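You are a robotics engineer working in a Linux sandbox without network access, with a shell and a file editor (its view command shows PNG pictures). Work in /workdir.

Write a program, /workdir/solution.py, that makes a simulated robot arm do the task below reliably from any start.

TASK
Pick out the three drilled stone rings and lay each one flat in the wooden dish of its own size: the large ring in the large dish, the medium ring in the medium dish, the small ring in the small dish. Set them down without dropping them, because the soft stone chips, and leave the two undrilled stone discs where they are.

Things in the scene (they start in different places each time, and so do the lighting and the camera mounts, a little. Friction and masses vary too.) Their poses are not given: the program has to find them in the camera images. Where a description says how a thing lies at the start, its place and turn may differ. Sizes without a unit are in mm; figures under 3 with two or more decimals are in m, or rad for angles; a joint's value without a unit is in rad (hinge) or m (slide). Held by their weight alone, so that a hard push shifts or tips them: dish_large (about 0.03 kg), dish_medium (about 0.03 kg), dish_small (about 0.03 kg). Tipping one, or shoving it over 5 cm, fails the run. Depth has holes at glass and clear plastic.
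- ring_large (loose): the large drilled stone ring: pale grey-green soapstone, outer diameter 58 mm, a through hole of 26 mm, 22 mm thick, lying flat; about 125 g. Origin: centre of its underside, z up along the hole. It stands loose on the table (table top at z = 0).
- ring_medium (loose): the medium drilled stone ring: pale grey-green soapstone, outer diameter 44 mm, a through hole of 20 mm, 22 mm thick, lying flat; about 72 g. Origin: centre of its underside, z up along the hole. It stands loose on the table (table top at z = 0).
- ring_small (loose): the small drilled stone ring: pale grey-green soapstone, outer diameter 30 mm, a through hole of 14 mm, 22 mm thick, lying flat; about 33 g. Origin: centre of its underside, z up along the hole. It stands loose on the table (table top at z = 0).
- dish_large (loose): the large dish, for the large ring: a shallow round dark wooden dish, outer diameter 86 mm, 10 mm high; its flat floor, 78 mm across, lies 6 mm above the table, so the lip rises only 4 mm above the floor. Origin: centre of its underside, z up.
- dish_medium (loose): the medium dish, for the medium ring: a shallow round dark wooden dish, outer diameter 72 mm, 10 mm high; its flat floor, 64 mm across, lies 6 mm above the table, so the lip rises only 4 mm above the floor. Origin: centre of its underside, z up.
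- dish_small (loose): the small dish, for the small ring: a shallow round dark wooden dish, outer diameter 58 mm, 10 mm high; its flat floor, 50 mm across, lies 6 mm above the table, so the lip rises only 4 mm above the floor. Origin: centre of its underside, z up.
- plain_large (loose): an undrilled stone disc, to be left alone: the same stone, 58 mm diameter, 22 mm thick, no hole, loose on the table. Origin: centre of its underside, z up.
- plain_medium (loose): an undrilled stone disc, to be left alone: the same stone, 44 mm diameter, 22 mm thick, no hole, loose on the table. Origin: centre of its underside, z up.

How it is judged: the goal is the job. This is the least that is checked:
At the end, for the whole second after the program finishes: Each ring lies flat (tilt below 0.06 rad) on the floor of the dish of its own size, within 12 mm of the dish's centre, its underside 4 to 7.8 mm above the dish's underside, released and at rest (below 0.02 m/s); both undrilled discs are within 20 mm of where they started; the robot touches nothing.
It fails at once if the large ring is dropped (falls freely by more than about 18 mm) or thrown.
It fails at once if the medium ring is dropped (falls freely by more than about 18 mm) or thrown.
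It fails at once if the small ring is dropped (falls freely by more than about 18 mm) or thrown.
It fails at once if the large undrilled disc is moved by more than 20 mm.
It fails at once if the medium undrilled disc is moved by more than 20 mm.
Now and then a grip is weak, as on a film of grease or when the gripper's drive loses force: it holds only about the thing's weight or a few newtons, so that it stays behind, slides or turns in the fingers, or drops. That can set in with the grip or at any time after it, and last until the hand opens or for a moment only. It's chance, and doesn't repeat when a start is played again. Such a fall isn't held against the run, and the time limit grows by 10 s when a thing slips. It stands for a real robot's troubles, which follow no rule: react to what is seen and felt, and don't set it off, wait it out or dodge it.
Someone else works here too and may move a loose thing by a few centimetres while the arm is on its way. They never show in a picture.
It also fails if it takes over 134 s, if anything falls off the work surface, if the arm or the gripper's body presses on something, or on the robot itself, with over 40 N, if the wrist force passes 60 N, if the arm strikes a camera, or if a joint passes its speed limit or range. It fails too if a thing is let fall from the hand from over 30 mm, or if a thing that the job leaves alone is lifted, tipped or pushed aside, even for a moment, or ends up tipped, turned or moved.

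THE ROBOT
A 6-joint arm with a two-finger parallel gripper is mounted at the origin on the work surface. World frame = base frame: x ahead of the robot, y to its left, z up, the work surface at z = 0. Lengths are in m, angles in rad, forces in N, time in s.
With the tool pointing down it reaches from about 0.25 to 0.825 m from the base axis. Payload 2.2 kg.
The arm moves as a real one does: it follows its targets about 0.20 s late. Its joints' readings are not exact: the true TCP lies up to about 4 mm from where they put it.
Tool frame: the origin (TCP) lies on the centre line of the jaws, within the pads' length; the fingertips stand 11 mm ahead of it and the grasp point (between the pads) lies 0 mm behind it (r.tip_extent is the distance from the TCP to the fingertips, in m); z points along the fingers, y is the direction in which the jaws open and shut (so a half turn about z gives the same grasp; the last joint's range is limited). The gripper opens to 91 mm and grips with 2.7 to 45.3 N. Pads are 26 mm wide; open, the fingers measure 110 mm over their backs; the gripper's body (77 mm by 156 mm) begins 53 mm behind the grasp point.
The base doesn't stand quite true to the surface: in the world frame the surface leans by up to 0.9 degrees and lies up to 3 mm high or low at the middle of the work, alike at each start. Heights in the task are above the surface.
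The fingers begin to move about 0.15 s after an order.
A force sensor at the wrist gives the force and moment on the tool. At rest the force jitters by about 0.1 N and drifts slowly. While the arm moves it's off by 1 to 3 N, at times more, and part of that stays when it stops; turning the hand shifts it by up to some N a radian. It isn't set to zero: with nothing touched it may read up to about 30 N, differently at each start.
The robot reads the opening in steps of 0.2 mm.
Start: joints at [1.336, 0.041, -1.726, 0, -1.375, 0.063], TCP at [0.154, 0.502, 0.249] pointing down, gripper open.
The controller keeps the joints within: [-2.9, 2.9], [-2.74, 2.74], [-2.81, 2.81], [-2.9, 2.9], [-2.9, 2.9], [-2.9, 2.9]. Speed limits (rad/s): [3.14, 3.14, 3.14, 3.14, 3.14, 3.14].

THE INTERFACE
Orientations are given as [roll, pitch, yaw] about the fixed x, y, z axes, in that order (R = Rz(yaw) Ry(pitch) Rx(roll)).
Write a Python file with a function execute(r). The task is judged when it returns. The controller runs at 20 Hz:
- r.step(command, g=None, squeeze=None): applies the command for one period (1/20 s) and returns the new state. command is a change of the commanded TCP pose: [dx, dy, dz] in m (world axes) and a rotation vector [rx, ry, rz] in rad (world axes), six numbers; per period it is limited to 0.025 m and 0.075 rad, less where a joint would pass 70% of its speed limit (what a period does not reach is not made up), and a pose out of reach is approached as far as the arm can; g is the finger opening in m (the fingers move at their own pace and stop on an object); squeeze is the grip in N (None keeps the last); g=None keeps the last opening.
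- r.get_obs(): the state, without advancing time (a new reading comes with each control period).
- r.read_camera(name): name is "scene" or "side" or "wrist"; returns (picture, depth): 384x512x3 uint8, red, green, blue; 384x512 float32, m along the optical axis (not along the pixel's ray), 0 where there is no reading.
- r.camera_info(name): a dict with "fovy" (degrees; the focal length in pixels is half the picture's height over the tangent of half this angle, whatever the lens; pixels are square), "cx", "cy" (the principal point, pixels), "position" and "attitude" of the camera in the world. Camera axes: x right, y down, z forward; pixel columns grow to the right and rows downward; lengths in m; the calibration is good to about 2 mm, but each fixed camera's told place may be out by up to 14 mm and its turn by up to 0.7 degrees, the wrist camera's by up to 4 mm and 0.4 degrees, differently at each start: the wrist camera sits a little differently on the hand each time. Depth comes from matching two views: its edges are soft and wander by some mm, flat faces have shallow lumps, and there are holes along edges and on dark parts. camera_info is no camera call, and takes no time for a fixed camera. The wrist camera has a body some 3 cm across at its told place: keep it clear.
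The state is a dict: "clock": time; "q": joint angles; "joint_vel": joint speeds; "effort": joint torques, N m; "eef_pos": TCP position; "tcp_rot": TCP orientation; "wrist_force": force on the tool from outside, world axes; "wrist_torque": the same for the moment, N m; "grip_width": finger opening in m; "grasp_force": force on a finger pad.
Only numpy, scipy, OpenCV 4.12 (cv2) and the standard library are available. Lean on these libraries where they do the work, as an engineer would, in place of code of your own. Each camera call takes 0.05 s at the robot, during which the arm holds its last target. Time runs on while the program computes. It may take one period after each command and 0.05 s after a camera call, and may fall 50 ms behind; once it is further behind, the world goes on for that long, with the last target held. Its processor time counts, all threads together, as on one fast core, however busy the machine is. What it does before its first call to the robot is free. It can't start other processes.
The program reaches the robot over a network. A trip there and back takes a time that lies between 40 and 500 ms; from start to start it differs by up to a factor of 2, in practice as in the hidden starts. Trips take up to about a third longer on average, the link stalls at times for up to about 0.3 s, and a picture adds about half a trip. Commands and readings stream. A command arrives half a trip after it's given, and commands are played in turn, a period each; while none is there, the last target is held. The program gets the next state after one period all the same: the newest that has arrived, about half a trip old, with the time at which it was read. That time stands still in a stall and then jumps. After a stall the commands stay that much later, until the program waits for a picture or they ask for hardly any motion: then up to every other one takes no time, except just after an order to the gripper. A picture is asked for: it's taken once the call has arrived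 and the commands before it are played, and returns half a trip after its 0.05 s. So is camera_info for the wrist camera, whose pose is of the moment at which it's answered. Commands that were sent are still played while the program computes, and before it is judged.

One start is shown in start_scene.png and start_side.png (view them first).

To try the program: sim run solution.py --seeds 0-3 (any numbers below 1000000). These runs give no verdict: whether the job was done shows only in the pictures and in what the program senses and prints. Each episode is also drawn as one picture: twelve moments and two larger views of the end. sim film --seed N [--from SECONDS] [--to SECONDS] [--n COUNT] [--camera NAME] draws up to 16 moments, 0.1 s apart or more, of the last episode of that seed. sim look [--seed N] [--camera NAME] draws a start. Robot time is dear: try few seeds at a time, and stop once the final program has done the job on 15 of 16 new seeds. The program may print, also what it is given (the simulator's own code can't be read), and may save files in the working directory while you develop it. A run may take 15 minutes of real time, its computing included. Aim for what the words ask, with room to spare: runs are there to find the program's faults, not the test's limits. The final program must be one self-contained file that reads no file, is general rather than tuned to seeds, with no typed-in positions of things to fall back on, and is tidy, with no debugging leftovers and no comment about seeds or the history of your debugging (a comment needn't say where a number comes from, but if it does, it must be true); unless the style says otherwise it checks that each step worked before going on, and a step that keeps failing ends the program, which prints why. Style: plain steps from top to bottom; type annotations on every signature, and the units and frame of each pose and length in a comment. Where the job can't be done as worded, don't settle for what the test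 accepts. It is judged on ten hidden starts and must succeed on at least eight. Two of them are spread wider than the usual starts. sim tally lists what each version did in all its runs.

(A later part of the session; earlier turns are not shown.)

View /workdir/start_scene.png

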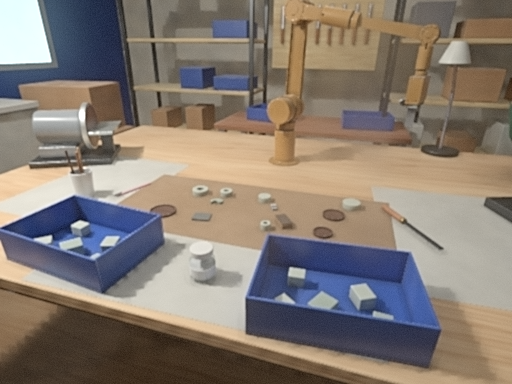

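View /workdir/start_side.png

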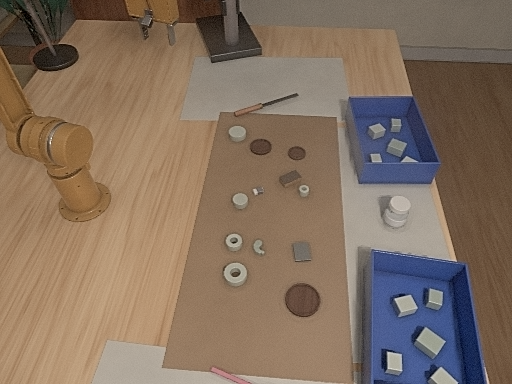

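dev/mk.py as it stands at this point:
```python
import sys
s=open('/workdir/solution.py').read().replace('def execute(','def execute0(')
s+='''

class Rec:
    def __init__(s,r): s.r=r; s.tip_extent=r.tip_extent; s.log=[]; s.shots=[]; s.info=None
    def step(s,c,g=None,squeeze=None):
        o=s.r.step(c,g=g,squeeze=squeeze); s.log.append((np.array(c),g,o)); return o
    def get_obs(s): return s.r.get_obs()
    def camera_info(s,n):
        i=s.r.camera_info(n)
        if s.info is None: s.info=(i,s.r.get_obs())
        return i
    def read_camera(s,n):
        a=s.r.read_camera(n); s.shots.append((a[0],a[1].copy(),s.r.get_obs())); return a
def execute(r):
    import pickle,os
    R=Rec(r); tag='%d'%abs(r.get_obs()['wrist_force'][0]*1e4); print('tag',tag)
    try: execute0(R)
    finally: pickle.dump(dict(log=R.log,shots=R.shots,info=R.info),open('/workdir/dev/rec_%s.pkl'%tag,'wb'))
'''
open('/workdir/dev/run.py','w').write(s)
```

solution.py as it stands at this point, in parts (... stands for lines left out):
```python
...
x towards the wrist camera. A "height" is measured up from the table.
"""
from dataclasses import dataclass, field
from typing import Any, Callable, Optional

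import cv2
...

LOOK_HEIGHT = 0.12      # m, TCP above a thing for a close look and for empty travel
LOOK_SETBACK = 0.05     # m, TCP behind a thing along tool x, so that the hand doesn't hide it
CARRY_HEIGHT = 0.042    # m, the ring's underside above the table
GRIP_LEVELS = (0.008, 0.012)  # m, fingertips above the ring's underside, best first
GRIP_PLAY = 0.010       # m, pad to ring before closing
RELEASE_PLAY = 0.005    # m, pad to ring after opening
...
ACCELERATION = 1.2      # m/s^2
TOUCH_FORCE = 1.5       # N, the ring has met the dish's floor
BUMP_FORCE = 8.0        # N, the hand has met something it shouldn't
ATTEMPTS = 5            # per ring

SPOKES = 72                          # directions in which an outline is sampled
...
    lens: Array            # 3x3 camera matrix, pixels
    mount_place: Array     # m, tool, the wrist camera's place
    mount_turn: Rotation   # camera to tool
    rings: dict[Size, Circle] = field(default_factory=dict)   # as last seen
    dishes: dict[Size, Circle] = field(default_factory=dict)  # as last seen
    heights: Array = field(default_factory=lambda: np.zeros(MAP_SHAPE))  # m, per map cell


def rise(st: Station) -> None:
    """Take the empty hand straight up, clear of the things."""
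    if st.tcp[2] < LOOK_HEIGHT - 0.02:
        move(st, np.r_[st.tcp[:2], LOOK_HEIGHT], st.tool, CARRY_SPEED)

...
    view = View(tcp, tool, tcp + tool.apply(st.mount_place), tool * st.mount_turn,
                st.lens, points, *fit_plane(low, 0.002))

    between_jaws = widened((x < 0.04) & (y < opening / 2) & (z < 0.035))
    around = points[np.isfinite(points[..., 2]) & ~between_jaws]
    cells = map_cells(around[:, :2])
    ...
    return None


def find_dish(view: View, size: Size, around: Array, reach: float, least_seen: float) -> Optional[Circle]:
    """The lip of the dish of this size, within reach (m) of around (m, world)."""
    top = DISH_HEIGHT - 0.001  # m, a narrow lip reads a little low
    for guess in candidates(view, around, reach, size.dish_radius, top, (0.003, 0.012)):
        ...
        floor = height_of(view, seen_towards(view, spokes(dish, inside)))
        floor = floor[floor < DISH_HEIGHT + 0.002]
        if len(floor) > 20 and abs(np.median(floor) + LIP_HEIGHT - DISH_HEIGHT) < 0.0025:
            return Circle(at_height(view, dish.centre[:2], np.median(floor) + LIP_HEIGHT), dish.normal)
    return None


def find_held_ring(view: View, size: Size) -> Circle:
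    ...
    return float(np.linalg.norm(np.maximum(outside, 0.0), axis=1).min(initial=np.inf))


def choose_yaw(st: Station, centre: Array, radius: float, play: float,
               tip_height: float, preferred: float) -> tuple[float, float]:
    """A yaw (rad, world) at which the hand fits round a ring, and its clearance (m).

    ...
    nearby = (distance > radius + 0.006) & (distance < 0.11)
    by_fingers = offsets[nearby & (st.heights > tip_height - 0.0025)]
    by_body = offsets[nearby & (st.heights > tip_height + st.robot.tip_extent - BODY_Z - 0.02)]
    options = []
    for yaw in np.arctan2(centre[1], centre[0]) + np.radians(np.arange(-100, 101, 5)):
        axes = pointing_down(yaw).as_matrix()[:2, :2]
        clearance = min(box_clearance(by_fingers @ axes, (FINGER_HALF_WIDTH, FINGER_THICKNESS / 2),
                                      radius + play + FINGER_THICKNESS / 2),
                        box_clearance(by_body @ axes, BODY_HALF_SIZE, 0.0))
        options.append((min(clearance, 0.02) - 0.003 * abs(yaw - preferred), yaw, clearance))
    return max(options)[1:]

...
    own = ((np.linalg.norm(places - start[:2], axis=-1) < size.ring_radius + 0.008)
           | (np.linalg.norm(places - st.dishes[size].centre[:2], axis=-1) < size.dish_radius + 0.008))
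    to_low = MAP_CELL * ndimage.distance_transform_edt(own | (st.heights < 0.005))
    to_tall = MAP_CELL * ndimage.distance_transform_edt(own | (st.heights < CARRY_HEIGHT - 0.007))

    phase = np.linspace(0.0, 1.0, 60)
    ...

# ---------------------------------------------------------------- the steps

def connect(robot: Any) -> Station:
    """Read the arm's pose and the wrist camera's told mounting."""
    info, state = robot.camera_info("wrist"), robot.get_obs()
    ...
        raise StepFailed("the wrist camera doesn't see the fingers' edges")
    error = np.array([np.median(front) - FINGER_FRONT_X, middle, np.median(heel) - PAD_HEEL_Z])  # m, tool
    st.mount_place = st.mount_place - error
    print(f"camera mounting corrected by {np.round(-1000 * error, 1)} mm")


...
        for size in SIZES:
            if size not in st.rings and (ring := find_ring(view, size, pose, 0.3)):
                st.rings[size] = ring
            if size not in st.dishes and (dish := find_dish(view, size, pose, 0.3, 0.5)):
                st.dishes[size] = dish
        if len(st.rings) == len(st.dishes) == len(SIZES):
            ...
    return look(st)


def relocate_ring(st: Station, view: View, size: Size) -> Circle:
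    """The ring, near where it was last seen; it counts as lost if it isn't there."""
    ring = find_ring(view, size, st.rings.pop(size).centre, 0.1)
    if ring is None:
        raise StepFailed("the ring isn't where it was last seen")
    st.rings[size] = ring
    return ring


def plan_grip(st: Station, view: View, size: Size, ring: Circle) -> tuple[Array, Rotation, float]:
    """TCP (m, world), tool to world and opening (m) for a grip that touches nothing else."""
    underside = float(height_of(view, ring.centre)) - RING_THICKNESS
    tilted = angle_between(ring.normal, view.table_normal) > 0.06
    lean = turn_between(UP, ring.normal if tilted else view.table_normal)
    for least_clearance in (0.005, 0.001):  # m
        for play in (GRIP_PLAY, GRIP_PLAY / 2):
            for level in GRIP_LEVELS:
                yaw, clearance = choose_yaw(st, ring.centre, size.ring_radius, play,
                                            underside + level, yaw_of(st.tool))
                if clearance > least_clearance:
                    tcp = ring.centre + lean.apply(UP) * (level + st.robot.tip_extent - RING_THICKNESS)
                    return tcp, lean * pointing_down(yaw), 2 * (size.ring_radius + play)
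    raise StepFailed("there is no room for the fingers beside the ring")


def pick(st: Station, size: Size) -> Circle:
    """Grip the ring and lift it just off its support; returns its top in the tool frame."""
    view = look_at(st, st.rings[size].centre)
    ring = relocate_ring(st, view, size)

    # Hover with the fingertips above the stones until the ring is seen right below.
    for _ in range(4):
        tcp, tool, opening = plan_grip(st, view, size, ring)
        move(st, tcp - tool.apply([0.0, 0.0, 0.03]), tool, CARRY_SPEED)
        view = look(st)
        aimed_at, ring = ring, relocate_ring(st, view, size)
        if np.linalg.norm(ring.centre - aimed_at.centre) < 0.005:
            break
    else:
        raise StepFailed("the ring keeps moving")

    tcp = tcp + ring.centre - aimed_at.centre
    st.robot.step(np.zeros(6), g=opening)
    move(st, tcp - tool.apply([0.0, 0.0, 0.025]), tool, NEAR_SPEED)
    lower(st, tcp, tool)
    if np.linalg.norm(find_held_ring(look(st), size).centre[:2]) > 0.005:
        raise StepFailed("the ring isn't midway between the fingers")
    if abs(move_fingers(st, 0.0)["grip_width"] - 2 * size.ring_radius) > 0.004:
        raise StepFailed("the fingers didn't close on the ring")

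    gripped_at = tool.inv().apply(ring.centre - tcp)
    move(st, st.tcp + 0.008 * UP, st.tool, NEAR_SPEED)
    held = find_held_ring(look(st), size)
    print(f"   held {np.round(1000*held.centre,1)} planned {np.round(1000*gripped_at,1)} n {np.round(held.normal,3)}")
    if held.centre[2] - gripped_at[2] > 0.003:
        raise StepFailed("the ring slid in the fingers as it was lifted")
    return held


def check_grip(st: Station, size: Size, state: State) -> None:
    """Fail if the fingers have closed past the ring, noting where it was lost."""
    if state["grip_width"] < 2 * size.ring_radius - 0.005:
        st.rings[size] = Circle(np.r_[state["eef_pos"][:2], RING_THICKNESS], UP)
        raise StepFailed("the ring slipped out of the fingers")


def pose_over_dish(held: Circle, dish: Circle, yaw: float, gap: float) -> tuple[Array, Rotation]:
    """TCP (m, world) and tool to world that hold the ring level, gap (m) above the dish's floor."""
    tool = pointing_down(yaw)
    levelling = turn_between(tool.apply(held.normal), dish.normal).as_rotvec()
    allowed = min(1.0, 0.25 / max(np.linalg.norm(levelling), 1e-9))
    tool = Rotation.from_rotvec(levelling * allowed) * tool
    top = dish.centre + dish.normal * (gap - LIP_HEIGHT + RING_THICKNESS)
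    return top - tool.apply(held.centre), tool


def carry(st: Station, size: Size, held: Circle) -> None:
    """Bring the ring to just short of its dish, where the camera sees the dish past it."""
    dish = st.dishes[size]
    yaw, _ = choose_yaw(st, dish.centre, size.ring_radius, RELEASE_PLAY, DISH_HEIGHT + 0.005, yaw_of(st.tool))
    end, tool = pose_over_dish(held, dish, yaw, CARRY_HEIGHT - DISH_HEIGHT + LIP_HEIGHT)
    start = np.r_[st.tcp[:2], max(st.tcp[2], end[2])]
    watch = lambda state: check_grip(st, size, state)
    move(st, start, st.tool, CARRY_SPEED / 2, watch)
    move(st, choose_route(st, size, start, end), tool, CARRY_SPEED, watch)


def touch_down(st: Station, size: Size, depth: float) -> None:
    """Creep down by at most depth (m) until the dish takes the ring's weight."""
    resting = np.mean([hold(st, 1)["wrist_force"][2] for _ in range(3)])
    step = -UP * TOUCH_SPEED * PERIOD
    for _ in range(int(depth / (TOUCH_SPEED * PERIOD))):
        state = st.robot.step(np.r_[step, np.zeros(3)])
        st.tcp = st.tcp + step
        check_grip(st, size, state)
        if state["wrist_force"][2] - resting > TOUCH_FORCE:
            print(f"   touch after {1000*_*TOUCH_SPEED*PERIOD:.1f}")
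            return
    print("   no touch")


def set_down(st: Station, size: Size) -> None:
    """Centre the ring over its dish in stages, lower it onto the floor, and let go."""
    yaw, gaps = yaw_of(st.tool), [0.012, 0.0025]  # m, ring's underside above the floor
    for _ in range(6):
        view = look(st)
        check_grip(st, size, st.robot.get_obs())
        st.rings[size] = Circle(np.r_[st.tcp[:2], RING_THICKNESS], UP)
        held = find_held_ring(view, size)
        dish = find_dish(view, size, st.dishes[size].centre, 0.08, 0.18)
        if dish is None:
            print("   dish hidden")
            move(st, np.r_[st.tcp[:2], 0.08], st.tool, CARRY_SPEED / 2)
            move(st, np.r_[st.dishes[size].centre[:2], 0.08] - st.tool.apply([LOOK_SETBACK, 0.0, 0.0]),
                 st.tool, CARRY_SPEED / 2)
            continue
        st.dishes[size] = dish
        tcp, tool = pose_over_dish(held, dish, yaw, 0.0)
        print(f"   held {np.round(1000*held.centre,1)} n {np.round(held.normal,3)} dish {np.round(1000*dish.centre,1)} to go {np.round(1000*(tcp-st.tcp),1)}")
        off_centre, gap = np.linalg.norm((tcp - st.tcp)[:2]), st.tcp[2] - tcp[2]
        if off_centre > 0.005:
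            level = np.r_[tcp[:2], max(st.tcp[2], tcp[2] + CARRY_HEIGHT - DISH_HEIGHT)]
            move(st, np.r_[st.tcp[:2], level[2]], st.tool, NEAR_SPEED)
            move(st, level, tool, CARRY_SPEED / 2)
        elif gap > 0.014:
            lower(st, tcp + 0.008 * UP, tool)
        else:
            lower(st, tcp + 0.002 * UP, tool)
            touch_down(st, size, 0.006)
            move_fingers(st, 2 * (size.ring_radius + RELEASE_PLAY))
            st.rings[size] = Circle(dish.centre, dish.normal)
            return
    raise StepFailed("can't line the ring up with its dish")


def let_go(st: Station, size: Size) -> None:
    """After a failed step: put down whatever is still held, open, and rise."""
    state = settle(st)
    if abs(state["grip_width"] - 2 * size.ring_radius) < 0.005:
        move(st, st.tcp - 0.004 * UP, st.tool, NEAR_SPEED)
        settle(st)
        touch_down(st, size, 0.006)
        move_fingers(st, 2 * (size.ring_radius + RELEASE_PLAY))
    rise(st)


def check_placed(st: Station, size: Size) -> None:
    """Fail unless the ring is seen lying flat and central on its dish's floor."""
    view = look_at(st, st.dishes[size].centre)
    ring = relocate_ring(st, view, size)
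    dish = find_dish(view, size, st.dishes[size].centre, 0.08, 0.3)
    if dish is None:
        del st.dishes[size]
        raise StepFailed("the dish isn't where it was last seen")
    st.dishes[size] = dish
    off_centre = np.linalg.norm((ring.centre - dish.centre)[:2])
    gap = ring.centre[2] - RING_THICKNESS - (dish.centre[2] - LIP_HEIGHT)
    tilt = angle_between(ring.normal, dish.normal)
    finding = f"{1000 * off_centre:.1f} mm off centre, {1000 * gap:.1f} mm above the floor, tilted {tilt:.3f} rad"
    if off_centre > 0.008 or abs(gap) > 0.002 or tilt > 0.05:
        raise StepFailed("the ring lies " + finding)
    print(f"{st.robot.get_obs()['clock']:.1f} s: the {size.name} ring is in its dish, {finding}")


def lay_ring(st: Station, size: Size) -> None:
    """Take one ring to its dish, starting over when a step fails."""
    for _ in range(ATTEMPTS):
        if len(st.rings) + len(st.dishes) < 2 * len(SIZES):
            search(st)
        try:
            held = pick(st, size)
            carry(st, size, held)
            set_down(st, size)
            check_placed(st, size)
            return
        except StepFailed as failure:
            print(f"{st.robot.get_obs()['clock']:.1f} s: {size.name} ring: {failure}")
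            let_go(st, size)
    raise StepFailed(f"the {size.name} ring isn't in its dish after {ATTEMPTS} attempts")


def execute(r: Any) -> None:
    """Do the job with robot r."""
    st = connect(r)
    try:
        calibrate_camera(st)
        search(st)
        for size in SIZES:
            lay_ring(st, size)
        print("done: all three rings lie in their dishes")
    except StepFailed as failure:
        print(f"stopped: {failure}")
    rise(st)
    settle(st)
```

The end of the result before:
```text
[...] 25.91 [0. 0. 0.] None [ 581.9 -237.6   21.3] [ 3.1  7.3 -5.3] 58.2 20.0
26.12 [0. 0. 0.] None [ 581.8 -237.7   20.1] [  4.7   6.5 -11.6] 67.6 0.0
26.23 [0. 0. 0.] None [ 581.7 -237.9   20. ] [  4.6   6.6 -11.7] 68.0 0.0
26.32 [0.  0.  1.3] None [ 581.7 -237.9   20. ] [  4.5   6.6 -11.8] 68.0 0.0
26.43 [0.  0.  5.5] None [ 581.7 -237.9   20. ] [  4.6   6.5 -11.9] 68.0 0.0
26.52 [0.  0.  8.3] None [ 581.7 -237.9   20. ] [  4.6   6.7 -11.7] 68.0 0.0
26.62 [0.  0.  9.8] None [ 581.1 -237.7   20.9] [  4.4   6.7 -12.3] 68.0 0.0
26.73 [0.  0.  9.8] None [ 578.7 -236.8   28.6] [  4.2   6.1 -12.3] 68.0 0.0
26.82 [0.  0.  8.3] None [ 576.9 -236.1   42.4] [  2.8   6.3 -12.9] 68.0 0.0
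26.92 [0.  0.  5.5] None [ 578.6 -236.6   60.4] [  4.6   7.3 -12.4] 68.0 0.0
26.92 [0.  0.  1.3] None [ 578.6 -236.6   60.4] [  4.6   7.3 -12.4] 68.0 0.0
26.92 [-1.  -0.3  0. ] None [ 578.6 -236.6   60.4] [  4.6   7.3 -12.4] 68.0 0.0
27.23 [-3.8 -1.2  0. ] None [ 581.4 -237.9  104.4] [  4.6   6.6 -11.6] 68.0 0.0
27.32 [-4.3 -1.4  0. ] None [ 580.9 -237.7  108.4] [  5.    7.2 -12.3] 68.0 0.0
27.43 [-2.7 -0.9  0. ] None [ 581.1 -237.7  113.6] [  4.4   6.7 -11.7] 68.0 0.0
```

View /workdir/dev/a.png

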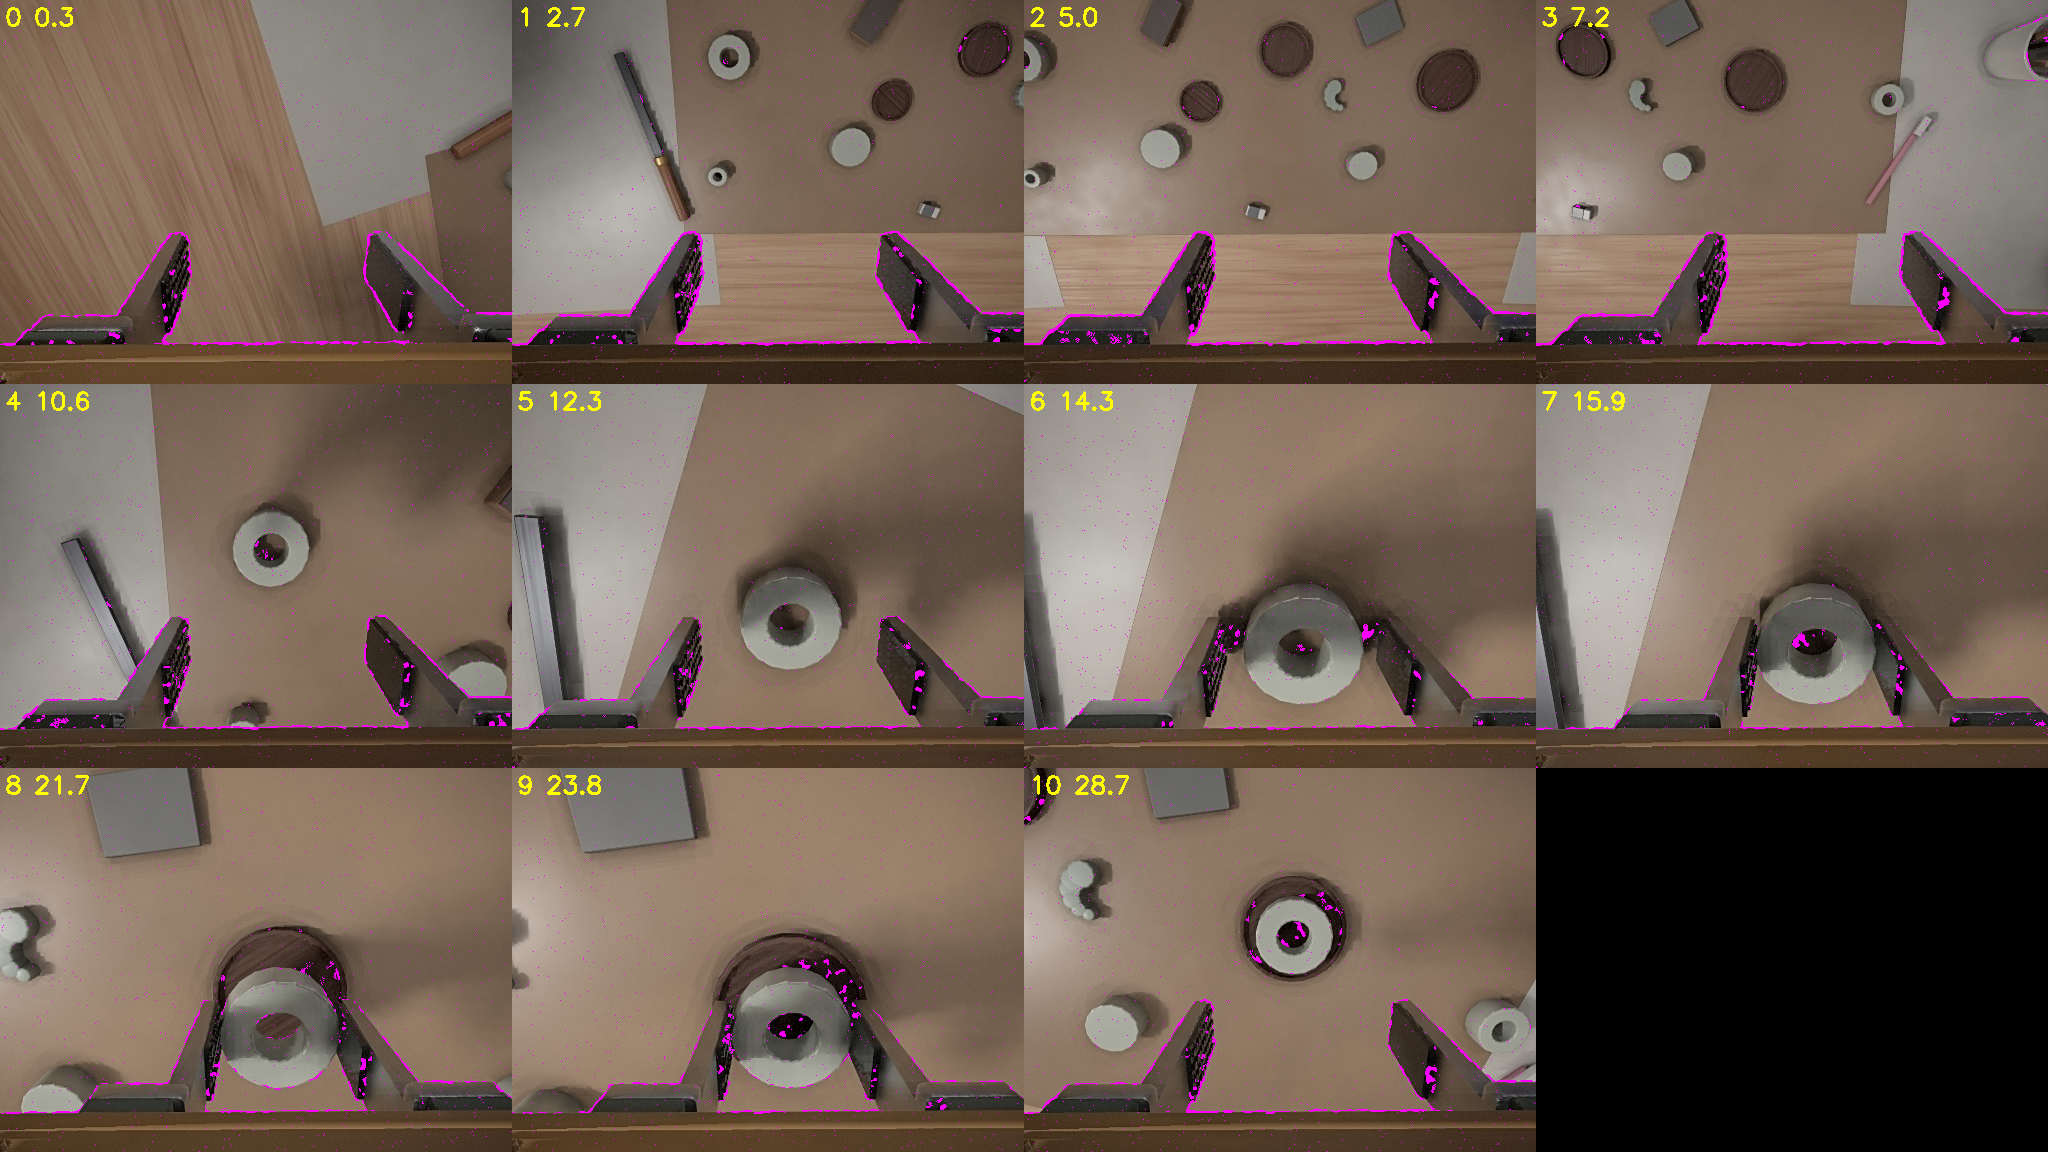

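```bash
cd /workdir; python3 - <<'E'
s=open('solution.py').read()
s=s.replace('''    """Take the empty hand straight up, clear of the things."""
''','''    """Take the empty hand straight up, slowly at first so that it doesn't swing sideways."""
    if st.tcp[2] < 0.045:
        move(st, st.tcp + 0.02 * UP, st.tool, NEAR_SPEED)
''')
s=s.replace('''    allowed = min(1.0, 0.25 / max(np.linalg.norm(levelling), 1e-9))
    tool = Rotation.from_rotvec(levelling * allowed) * tool
    top = dish.centre + dish.normal * (gap - LIP_HEIGHT + RING_THICKNESS)
''','XX')
a=s.index("def relocate_ring(")
s=s[:a]+'''def relocate_ring(st: Station, view: View, size: Size) -> Circle:
    """The ring, near where it was last seen; it counts as lost if it isn't there."""
    ring = find_ring(view, size, st.rings.pop(size).centre, 0.1)
    if ring is None:
        raise StepFailed("the ring isn't where it was last seen")
    st.rings[size] = ring
    return ring


def relocate_dish(st: Station, view: View, size: Size) -> Optional[Circle]:
    """The dish, near where it was last seen, even if the hand hides most of it."""
    others = [dish.centre for other, dish in st.dishes.items() if other != size]
    for dish in find_dishes(view, size, st.dishes[size].centre, 0.08, 0.2):
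        if all(np.linalg.norm(dish.centre - other) > size.dish_radius for other in others):
            st.dishes[size] = dish
            return dish
    return None


def lies_in_dish(st: Station, view: View, size: Size) -> bool:
    """Whether the ring is seen lying flat and central on the floor of its dish."""
    ring = st.rings[size]
    if np.linalg.norm(ring.centre - st.dishes[size].centre) > 0.1:
        return False
    dish = relocate_dish(st, view, size)
    if dish is None:
        return False
    off_centre = np.linalg.norm((ring.centre - dish.centre)[:2])               # m
    gap = ring.centre[2] - RING_THICKNESS - (dish.centre[2] - LIP_HEIGHT)      # m above the floor
    tilt = angle_between(ring.normal, dish.normal)                             # rad
    report(st, f"the {size.name} ring lies {1000 * off_centre:.1f} mm from its dish's centre, "
               f"{1000 * gap:.1f} mm above its floor, tilted by {tilt:.3f} rad")
    return bool(off_centre < 0.007 and abs(gap) < 0.002 and tilt < 0.045)


def plan_grip(st: Station, view: View, size: Size) -> tuple[Array, Rotation, float]:
    """TCP (m, world), tool to world and opening (m) for a grip that touches nothing else."""
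    ring = st.rings[size]
    underside = float(height_of(view, ring.centre)) - RING_THICKNESS  # m, height
    tilted = angle_between(ring.normal, view.table_normal) > 0.06
    lean = turn_between(UP, ring.normal if tilted else view.table_normal)
    for least_clearance, play, level in product((0.005, 0.001), (GRIP_PLAY, GRIP_PLAY / 2), GRIP_LEVELS):
        yaw, clearance = choose_yaw(st, ring.centre, size.ring_radius, play, underside + level)
        if clearance > least_clearance:
            tcp = ring.centre + lean.apply(UP) * (level + st.robot.tip_extent - RING_THICKNESS)
            return tcp, lean * pointing_down(yaw), 2 * (size.ring_radius + play)
    raise StepFailed("there is no room for the fingers beside the ring")


def straddle(st: Station, view: View, size: Size) -> Circle:
    """Bring the open fingers down round the ring; returns its top in the tool frame."""
    for _ in range(4):
        aim = st.rings[size].centre
        tcp, tool, opening = plan_grip(st, view, size)
        move(st, tcp + HOVER * UP, tool, CARRY_SPEED)
        view = look(st)
        shift = relocate_ring(st, view, size).centre - aim
        if np.linalg.norm(shift) < 0.005:
            break
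    else:
        raise StepFailed("the ring keeps moving")

    move(st, tcp + shift - tool.apply([0.0, 0.0, HOVER - 0.005]), tool, NEAR_SPEED)
    move_fingers(st, opening)
    lower(st, tcp + shift, tool)
    between = find_held_ring(look(st), size)
    if np.linalg.norm(between.centre[:2]) > 0.005:
        raise StepFailed("the ring isn't midway between the fingers")
    return between


def is_gripped(size: Size, state: State) -> bool:
    """Whether the fingers press on something as wide as the ring."""
    return abs(state["grip_width"] - 2 * size.ring_radius) < 0.004


def pick(st: Station, view: View, size: Size) -> Circle:
    """Grip the ring and lift it just off its support; returns its top in the tool frame."""
    lying = straddle(st, view, size)
    if not is_gripped(size, move_fingers(st, 0.0)):
        raise StepFailed("the fingers didn't close on the ring")
    move(st, st.tcp + 0.008 * UP, st.tool, NEAR_SPEED)
    held = find_held_ring(look(st), size)
    print(f"   held {np.round(1000*held.centre,1)} lying {np.round(1000*lying.centre,1)} n {np.round(held.normal,3)}")
    if held.centre[2] - lying.centre[2] > 0.003:
        raise StepFailed("the ring slid in the fingers as it was lifted")
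    return held


def check_grip(st: Station, size: Size, state: State) -> None:
    """Note where the carried ring is, and fail if it has left the fingers."""
    st.rings[size] = Circle(np.r_[state["eef_pos"][:2], RING_THICKNESS], UP)
    if not is_gripped(size, state):
        raise StepFailed("the ring slipped out of the fingers")


def resting_pose(size: Size, held: Circle, dish: Circle, yaw: float) -> tuple[Array, Rotation]:
    """TCP (m, world) and tool to world at which the held ring (tool frame) meets the dish's floor.

    The hand leans, within limits, to level a ring that has turned in the fingers.
    """
    levelling = turn_between(pointing_down(yaw).apply(held.normal), dish.normal)
    left_over = max(levelling.magnitude() - MOST_LEAN, 0.0)  # rad
    tool = levelling ** (MOST_LEAN / (MOST_LEAN + left_over)) * pointing_down(yaw)
    top_above_floor = RING_THICKNESS * np.cos(left_over) + size.ring_radius * np.sin(left_over)
    return dish.centre + dish.normal * (top_above_floor - LIP_HEIGHT) - tool.apply(held.centre), tool


def carry(st: Station, size: Size, held: Circle) -> None:
    """Take the held ring (tool frame) to above where its dish was last seen."""
    dish = st.dishes[size]
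    yaw, _ = choose_yaw(st, dish.centre, size.ring_radius, RELEASE_PLAY, DISH_HEIGHT + 0.003)
    rest, tool = resting_pose(size, held, dish, yaw)
    end = rest + CARRY_GAP * UP
    start = np.r_[st.tcp[:2], max(st.tcp[2], end[2])]
    route = choose_route(st, size, start, end)
    watch = partial(check_grip, st, size)
    move(st, start, st.tool, CARRY_SPEED / 2, watch)
    move(st, route, tool, CARRY_SPEED, watch)


def touch_down(st: Station, depth: float, speed: float) -> None:
    """From rest, creep down at speed (m/s) by at most depth (m), until the held ring is borne."""
    resting = np.mean([hold(st, 1)["wrist_force"][2] for _ in range(3)])  # N
    for _ in range(int(depth / (speed * PERIOD))):
        state = st.robot.step(np.r_[-speed * PERIOD * UP, np.zeros(3)])
        st.tcp = st.tcp - speed * PERIOD * UP
        if state["wrist_force"][2] - resting > TOUCH_FORCE:
            print(f"   touch after {1000*_*speed*PERIOD:.1f}")
            move(st, st.tcp + 0.2 * speed * UP, st.tool, NEAR_SPEED)  # what the arm still lags behind
            return
    print("   no touch")


def set_down(st: Station, size: Size) -> None:
    """Centre the ring over its dish in stages, lower it onto the floor, and let go."""
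    yaw, watch = yaw_of(st.tool), partial(check_grip, st, size)
    for _ in range(7):
        view = look(st)
        watch(st.robot.get_obs())
        held, dish = find_held_ring(view, size), relocate_dish(st, view, size)
        if dish is None:
            report(st, f"stepping back to see the {size.name} dish")
            z = np.clip(st.tcp[2] + 0.03, 0.08, 0.15)  # m, world
            behind = st.dishes[size].centre - pointing_down(yaw).apply([LOOK_SETBACK, 0.0, 0.0])
            move(st, np.r_[st.tcp[:2], z], st.tool, CARRY_SPEED / 2, watch)
            move(st, np.r_[behind[:2], z], st.tool, CARRY_SPEED / 2, watch)
            continue
        rest, tool = resting_pose(size, held, dish, yaw)
        print(f"   held {np.round(1000*held.centre,1)} n {np.round(held.normal,3)} dish {np.round(1000*dish.centre,1)} to go {np.round(1000*(rest-st.tcp),1)}")
        off_centre, gap = np.linalg.norm((rest - st.tcp)[:2]), st.tcp[2] - rest[2]  # m
        if off_centre > (0.008 if gap > 0.014 else 0.004):
            move(st, st.tcp + max(CARRY_GAP - gap, 0.0) * UP, st.tool, NEAR_SPEED, watch)
            yaw, _ = choose_yaw(st, dish.centre, size.ring_radius, RELEASE_PLAY, DISH_HEIGHT + 0.003)
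            rest, tool = resting_pose(size, held, dish, yaw)
            move(st, rest + CARRY_GAP * UP, tool, CARRY_SPEED / 2, watch)
        elif gap > 0.014:
            lower(st, rest + 0.008 * UP, tool)
        else:
            watch(lower(st, rest + 0.002 * UP, tool))
            touch_down(st, 0.005, TOUCH_SPEED)
            move_fingers(st, 2 * (size.ring_radius + RELEASE_PLAY))
            return
    raise StepFailed("can't line the ring up with its dish")


def recover(st: Station, size: Size) -> None:
    """After a failed step, put down whatever is still held, open the fingers and rise."""
    state = settle(st)
    if state["grasp_force"] > 0.5 and state["grip_width"] > 0.01:
        above_table = st.tcp[2] - st.robot.tip_extent - st.table_z  # m, fingertips
        touch_down(st, above_table - GRIP_LEVELS[0] + 0.003, 3 * TOUCH_SPEED)
        move_fingers(st, 2 * (size.ring_radius + RELEASE_PLAY))
    rise(st)


def lay_ring(st: Station, size: Size) -> bool:
    """See to it that one ring lies in its dish; returns whether it had to be handled."""
    for attempt in range(ATTEMPTS + 1):
        if size not in st.rings:
            search(st)
        try:
            view = look_at(st, st.rings[size].centre)
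            relocate_ring(st, view, size)
            if lies_in_dish(st, view, size):
                return attempt > 0
            if attempt < ATTEMPTS:
                carry(st, size, pick(st, view, size))
                set_down(st, size)
        except StepFailed as failure:
            report(st, f"{size.name} ring: {failure}")
            recover(st, size)
    raise StepFailed(f"the {size.name} ring isn't in its dish after {ATTEMPTS} attempts")


def execute(r: Any) -> None:
    """Do the job with robot r."""
    st = connect(r)
    try:
        calibrate_camera(st)
        search(st)
        for size in SIZES:
            lay_ring(st, size)
        for size in reversed(SIZES[:-1]):  # these may have been disturbed in the meantime
            lay_ring(st, size)
        report(st, "done: all three rings lie in their dishes")
    except StepFailed as failure:
        report(st, f"stopped: {failure}")
    rise(st)
    settle(st)
'''
s=s.replace('''def lay_ring(st: Station, size: Size) -> bool:
    """See to it that one ring lies in its dish; returns whether it had to be handled."""''','''def lay_ring(st: Station, size: Size) -> None:
    """Pick, carry and set down one ring until it is seen to lie in its dish."""''').replace("return attempt > 0","return")
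s=s.replace("from typing import Any, Callable, Optional","from functools import partial\nfrom itertools import product\nfrom typing import Any, Callable, Iterator, Optional")
s=s.replace('''def find_dish(view: View, size: Size, around: Array, reach: float, least_seen: float) -> Optional[Circle]:
    """The lip of the dish of this size, within reach (m) of around (m, world)."""''','''def find_dishes(view: View, size: Size, around: Array, reach: float, least_seen: float) -> Iterator[Circle]:
    """Lips that fit the dish of this size within reach (m) of around (m, world), best first."""''')
s=s.replace('''            return Circle(at_height(view, dish.centre[:2], np.median(floor) + LIP_HEIGHT), dish.normal)
    return None
''','''            yield Circle(at_height(view, dish.centre[:2], np.median(floor) + LIP_HEIGHT), dish.normal)
''')
s=s.replace("(dish := find_dish(view, size, pose, 0.3, 0.5))","(dish := next(find_dishes(view, size, pose, 0.3, 0.5), None))")
s=s.replace('''def choose_yaw(st: Station, centre: Array, radius: float, play: float,
               tip_height: float, preferred: float) -> tuple[float, float]:''','''def choose_yaw(st: Station, centre: Array, radius: float, play: float, tip_height: float) -> tuple[float, float]:''')
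s=s.replace("    options = []\n","    options, present = [], yaw_of(st.tool)\n").replace("abs(yaw - preferred)","abs(yaw - present)")
s=s.replace("CARRY_HEIGHT = 0.042    # m, the ring's underside above the table\n","HOVER = 0.03            # m, TCP above its gripping place for the last look from above\nCARRY_GAP = 0.036       # m, a carried ring's underside above the floor of a dish\nMOST_LEAN = 0.25        # rad, of the hand in a dish\n")
s=s.replace("st.heights < CARRY_HEIGHT - 0.007","st.heights < CARRY_GAP")
s=s.replace("    rings: dict[Size","    table_z: float = 0.0   # m, world, the table below the TCP at the last look\n    rings: dict[Size")
s=s.replace("    between_jaws = ","    st.table_z = float(at_height(view, tcp[:2], 0.0)[2])\n    between_jaws = ")
s=s.replace('''def connect(robot''','''def report(st: Station, text: str) -> None:
    """Print a line with the robot's time."""
    print(f"{st.robot.get_obs()['clock']:5.1f} s: {text}")


def connect(robot''')
s=s.replace('print(f"camera mounting','report(st, f"camera mounting')
s=s.replace("ATTEMPTS = 5 ","ATTEMPTS = 6 ")
open('solution.py','w').write(s)
E
python3 -c "
import scipy;print(scipy.__version__)"; python3 dev/mk.py; sim run dev/run.py --seeds 2-7
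```

```text
1.16.1
seed 2: ran (75.52 s, 1.27 s of it while the program computed)
  peaks (forces smoothed over 0.04 s; joint_speed as a share of its limit): {'wrist_N': 6.56, 'joint_speed': 0.4}; upsets: ['ring_large was moved 19 mm at 9.3 s']
  printed:
    tag 2788
      0.3 s: camera mounting corrected by [ 1.1 -0.5 -0.7] mm
       held [ 0.3  0.2 -3.2] lying [ 0.2 -0.5 -3.2] n [-0.  0. -1.]
       held [ 0.7 -0.1  2.7] n [-0.002 -0.004 -1.   ] dish [ 404.1 -282.     7.3] to go [ -1.5  -3.  -32.7]
       held [ 0.7 -0.   2.7] n [-0.001 -0.005 -1.   ] dish [ 403.8 -281.8    7.2] to go [-0.4  0.7 -8.2]
       touch after 2.9
     28.4 s: the large ring lies 0.7 mm from its dish's centre, -0.1 mm above its floor, tilted by 0.005 rad
       held [-0.2  0.1 -3.7] lying [-0.3  0.4 -3.7] n [ 0.003 -0.    -1.   ]
       held [-0.1 -0.2 -3.7] n [ 0.002 -0.    -1.   ] dish [543.8  71.5   9.1] to go [ -0.7   1.  -39.1]
       held [-0.2  0.1 -3.7] n [ 0.001  0.003 -1.   ] dish [543.9  71.4   9.1] to go [ 0.  -0.5 -7.8]
       touch after 2.6
     46.7 s: the medium ring lies 0.3 mm from its dish's centre, -0.2 mm above its floor, tilted by 0.004 rad
       held [-0.2  0.1 -4. ] lying [-0.2  0.5 -4. ] n [ 0.001 -0.    -1.   ]
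       held [ 0.   0.2 -4. ] n [-0.001  0.003 -1.   ] dish [581.5 268.2  10.3] to go [  0.5   1.3 -38.1]
       held [-0.1  0.3 -4. ] n [ 0.002 -0.002 -1.   ] dish [581.4 268.2  10.4] to go [-0.4  0.1 -8.1]
       touch after 3.0
     69.1 s: the small ring lies 0.3 mm from its dish's centre, -0.1 mm above its floor, tilted by 0.003 rad
     71.2 s: the medium ring lies 0.4 mm from its dish's centre, -0.1 mm above its floor, tilted by 0.004 rad
     73.6 s: the large ring lies 0.5 mm from its dish's centre, 0.0 mm above its floor, tilted by 0.005 rad
     73.6 s: done: all three rings lie in their dishes
seed 3: ran (82.63 s, 1.77 s of it while the program computed)
  peaks (forces smoothed over 0.04 s; joint_speed as a share of its limit): {'wrist_N': 7.71, 'joint_speed': 0.34}; upsets: ['ring_large was moved 25 mm at 19.9 s']
  printed:
    tag 33773
      0.3 s: camera mounting corrected by [-1.9 -0.2  1.3] mm
       held [ 0.4 -0.2 -3.9] lying [ 0.2  0.8 -3.8] n [ 0.002 -0.003 -1.   ]
       held [ 0.5 -0.2 -3.9] n [ 0.001 -0.002 -1.   ] dish [ 359.2 -342.2    6.3] to go [ -1.3  -1.1 -36.3]
       held [ 0.4 -0.1 -3.9] n [ 0.002 -0.003 -1.   ] dish [ 359.3 -342.6    6.4] to go [ 0.4 -0.4 -7.8]
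       touch after 2.6
     36.9 s: the large ring lies 1.0 mm from its dish's centre, -0.0 mm above its floor, tilted by 0.006 rad
       held [ 0.1 -0.  -4.2] lying [ 0.1  0.1 -4.2] n [-0.004 -0.002 -1.   ]
       held [ 0.3 -0.1 -4.2] n [-0.004  0.    -1.   ] dish [491.5 226.6   9.9] to go [ -1.3  -0.1 -37.4]
       held [ 0.1  0.2 -4.2] n [-0.003  0.001 -1.   ] dish [491.6 226.1   9.9] to go [ 1.1 -1.2 -8. ]
       touch after 2.7
     56.8 s: the medium ring lies 0.6 mm from its dish's centre, -0.0 mm above its floor, tilted by 0.003 rad
       held [-0.1 -0.2 -3.7] lying [-0.  -0.1 -3.6] n [-0.005 -0.002 -1.   ]
       held [ 0.2 -0.1 -3.6] n [ 0.004  0.001 -1.   ] dish [600.5 339.6  10.3] to go [ -1.    0.2 -37.3]
       held [ 0.2  0.2 -3.6] n [-0.001 -0.004 -1.   ] dish [600.6 339.3  10.4] to go [ 0.3 -0.8 -7.8]
       touch after 3.0
     75.7 s: the small ring lies 0.4 mm from its dish's centre, -0.0 mm above its floor, tilted by 0.010 rad
     77.7 s: the medium ring lies 0.7 mm from its dish's centre, -0.1 mm above its floor, tilted by 0.005 rad
     80.7 s: the large ring lies 0.9 mm from its dish's centre, -0.0 mm above its floor, tilted by 0.007 rad
     80.7 s: done: all three rings lie in their dishes
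seed 4: stopped at 134.01 s: out of time (134.01 s, 2.26 s of it while the program computed)
  peaks (forces smoothed over 0.04 s; joint_speed as a share of its limit): {'wrist_N': 7.49, 'joint_speed': 0.26}
  printed:
    tag 84218
      0.4 s: camera mounting corrected by [-2.8 -0.1 -3.2] mm
       held [-0.  -0.  -3.3] lying [-0.2 -0.2 -3.3] n [-0.001 -0.    -1.   ]
       held [-0.1 -0.2 -3.3] n [-0.001 -0.001 -1.   ] dish [463.6 207.   10.4] to go [ -1.3  -0.1 -38.1]
       held [-0.2  0.  -3.3] n [-0.002  0.001 -1.   ] dish [463.7 206.9  10.2] to go [-0.3 -1.2 -8.3]
       touch after 2.9
     24.3 s: the large ring lies 0.4 mm from its dish's centre, -0.2 mm above its floor, tilted by 0.001 rad
       held [-0.1  0.1 -4.1] lying [-0.2  0.8 -4.1] n [-0.002 -0.    -1.   ]
     37.2 s: stepping back to see the medium dish
     39.4 s: stepping back to see the medium dish
     40.8 s: stepping back to see the medium dish
     42.1 s: stepping back to see the medium dish
     43.2 s: stepping back to see the medium dish
     44.2 s: stepping back to see the medium dish
     45.2 s: stepping back to see the medium dish
     45.4 s: medium ring: can't line the ring up with its dish
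       no touch
       held [-0.6  0.3 -3. ] lying [-0.8  0.3 -3. ] n [ 0.003 -0.001 -1.   ]
     72.7 s: stepping back to see the medium dish
     74.6 s: stepping back to see the medium dish
     76.1 s: stepping back to see the medium dish
     77.4 s: stepping back to see the medium dish
     78.4 s: stepping back to see the medium dish
     79.4 s: stepping back to see the medium dish
     80.5 s: stepping back to see the medium dish
     80.7 s: medium ring: can't line the ring up with its dish
       no touch
       held [-0.3  0.2 -2.7] lying [-0.5  0.2 -2.7] n [ 0.001  0.    -1.   ]
    107.8 s: stepping back to see the medium dish
    109.9 s: stepping back to see the medium dish
    111.3 s: stepping back to see the medium dish
    112.7 s: stepping back to see the medium dish
    113.7 s: stepping back to see the medium dish
    114.7 s: stepping back to see the medium dish
    115.7 s: stepping back to see the medium dish
    115.9 s: medium ring: can't line the ring up with its dish
       no touch
seed 5: ran (85.14 s, 1.52 s of it while the program computed)
  peaks (forces smoothed over 0.04 s; joint_speed as a share of its limit): {'wrist_N': 9.01, 'joint_speed': 0.29}
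  printed:
    tag 16286
      0.3 s: camera mounting corrected by [-4.6 -1.  -1.9] mm
       held [-0.6  0.2 -3.2] lying [-0.7  0.1 -3.1] n [ 0.004 -0.001 -1.   ]
       held [-0.5  0.  -3.1] n [ 0.006 -0.    -1.   ] dish [529.7 304.4  11.1] to go [ -1.2   1.8 -38.8]
       held [-0.5  0.4 -3.1] n [ 0.005 -0.    -1.   ] dish [529.8 304.3  11. ] to go [-0.  -0.1 -8.1]
       touch after 3.5
     40.8 s: the large ring lies 1.1 mm from its dish's centre, -0.2 mm above its floor, tilted by 0.003 rad
       held [-0.4  0.1 -3.2] lying [-0.6  0.2 -3.2] n [ 0.005  0.002 -1.   ]
       held [-0.4 -0.1 -3.2] n [ 0.002 -0.001 -1.   ] dish [426.5 126.6   9.6] to go [ -3.6  -1.1 -40.4]
       held [-0.4 -0.  -3.2] n [ 0.001 -0.002 -1.   ] dish [427.3 126.8  10. ] to go [ 1.6  0.1 -6.7]
       touch after 3.3
     59.8 s: the medium ring lies 0.8 mm from its dish's centre, -0.2 mm above its floor, tilted by 0.009 rad
       held [ 0.   0.2 -3.8] lying [-0.2  0.5 -3.7] n [-0.001 -0.002 -1.   ]
       held [ 0.   0.  -3.8] n [-0.003  0.001 -1.   ] dish [ 579.9 -143.6    7.9] to go [ -0.5  -1.1 -39.2]
       held [-0.  -0.  -3.7] n [-0.002 -0.005 -1.   ] dish [ 580.1 -143.6    7.9] to go [ 0.6  0.3 -7.9]
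       touch after 3.2
     78.7 s: the small ring lies 0.2 mm from its dish's centre, -0.1 mm above its floor, tilted by 0.005 rad
     81.1 s: the medium ring lies 1.0 mm from its dish's centre, -0.2 mm above its floor, tilted by 0.014 rad
     83.2 s: the large ring lies 1.2 mm from its dish's centre, -0.2 mm above its floor, tilted by 0.001 rad
     83.2 s: done: all three rings lie in their dishes
seed 6: ran (67.67 s, 1.37 s of it while the program computed)
  peaks (forces smoothed over 0.04 s; joint_speed as a share of its limit): {'wrist_N': 7.9, 'joint_speed': 0.3}
  printed:
    tag 37240
      0.2 s: camera mounting corrected by [-1.5 -1.2  2.4] mm
       held [ 0.1  0.  -3.8] lying [ 0.1 -0.1 -3.8] n [ 0.002  0.001 -1.   ]
       held [ 0.2 -0.  -3.8] n [ 0.002  0.002 -1.   ] dish [ 360.  -316.4    6.6] to go [ -3.5  -3.9 -37. ]
       held [ 0.2 -0.1 -3.8] n [ 0.003  0.002 -1.   ] dish [ 360.1 -316.4    6.7] to go [ 0.5  0.3 -7.8]
       touch after 2.6
     26.0 s: the large ring lies 0.8 mm from its dish's centre, 0.1 mm above its floor, tilted by 0.007 rad
       held [ 0.2  0.  -4. ] lying [ 0.1  0.3 -4. ] n [-0.001 -0.003 -1.   ]
       held [ 0.2  0.1 -4. ] n [-0.001 -0.002 -1.   ] dish [525.   63.2   8.9] to go [ -1.5   0.4 -36.6]
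       held [ 0.1  0.1 -4. ] n [-0.003 -0.001 -1.   ] dish [525.   62.8   8.9] to go [ 0.1 -1.3 -8.1]
       touch after 2.7
     44.1 s: the medium ring lies 0.5 mm from its dish's centre, -0.1 mm above its floor, tilted by 0.005 rad
       held [-0.5  0.2 -2.9] lying [-0.7  0.  -2.9] n [-0.001  0.    -1.   ]
       held [-0.4  0.3 -2.8] n [-0.004  0.002 -1.   ] dish [555.1 292.2  10.2] to go [ -0.   -1.6 -37.6]
       held [-0.4  0.3 -2.9] n [ 0.003  0.005 -1.   ] dish [555.  292.5  10.3] to go [-0.6  0.4 -7.8]
       touch after 2.7
     61.3 s: the small ring lies 1.3 mm from its dish's centre, 0.0 mm above its floor, tilted by 0.004 rad
     63.4 s: the medium ring lies 0.4 mm from its dish's centre, 0.1 mm above its floor, tilted by 0.002 rad
     65.9 s: the large ring lies 0.6 mm from its dish's centre, -0.0 mm above its floor, tilted by 0.005 rad
     65.9 s: done: all three rings lie in their dishes
seed 7: ran (79.19 s, 1.68 s of it while the program computed)
  peaks (forces smoothed over 0.04 s; joint_speed as a share of its limit): {'wrist_N': 8.06, 'joint_speed': 0.31}
  printed:
    tag 20011
      0.3 s: camera mounting corrected by [-1.8  1.2  0.6] mm
       held [ 0.3  0.2 -4. ] lying [ 0.2  0.2 -4. ] n [-0.001 -0.002 -1.   ]
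       held [ 0.4  0.1 -4. ] n [-0.004 -0.001 -1.   ] dish [562.9 372.1  11.1] to go [ -0.    0.9 -37.3]
       held [ 0.4  0.2 -4.1] n [-0.002 -0.002 -1.   ] dish [563.  372.2  11. ] to go [ 0.5 -0.  -8.3]
       touch after 2.9
     34.6 s: the large ring lies 0.2 mm from its dish's centre, -0.1 mm above its floor, tilted by 0.002 rad
       held [-0.2  0.1 -3.8] lying [ 0.2  0.1 -4.1] n [-0.001 -0.003 -1.   ]
       held [ 0.1  0.1 -3.8] n [ 0.    -0.005 -1.   ] dish [ 410.9 -179.6    7.7] to go [ -0.6   1.3 -38. ]
       held [ 0.  -0.  -3.8] n [ 0.001 -0.001 -1.   ] dish [ 411.2 -179.9    7.8] to go [ 0.5 -0.8 -7.8]
       touch after 2.7
     53.7 s: the medium ring lies 0.4 mm from its dish's centre, -0.1 mm above its floor, tilted by 0.006 rad
       held [ 0.1  0.2 -3.6] lying [ 0.1 -0.5 -3.6] n [ 0.004 -0.004 -1.   ]
       held [ 0.3  0.4 -3.7] n [-0.     0.002 -1.   ] dish [451.6 124.2   9.6] to go [ -1.5   0.2 -38.4]
       held [ 0.   0.3 -3.6] n [ 0.002 -0.006 -1.   ] dish [451.7 124.2   9.5] to go [ 0.6 -0.2 -7.8]
       touch after 2.9
     72.1 s: the small ring lies 0.6 mm from its dish's centre, -0.1 mm above its floor, tilted by 0.017 rad
     74.4 s: the medium ring lies 0.8 mm from its dish's centre, -0.1 mm above its floor, tilted by 0.008 rad
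     77.4 s: the large ring lies 0.2 mm from its dish's centre, -0.0 mm above its floor, tilted by 0.002 rad
     77.4 s: done: all three rings lie in their dishes
seed 2 drawn, picture: /workdir/pics/film_14_2.png
seed 3 drawn, picture: /workdir/pics/film_14_3.png
seed 4 drawn, picture: /workdir/pics/film_14_4.png
seed 5 drawn, picture: /workdir/pics/film_14_5.png
seed 6 drawn, picture: /workdir/pics/film_14_6.png
seed 7 drawn, picture: /workdir/pics/film_14_7.png
6 run
```

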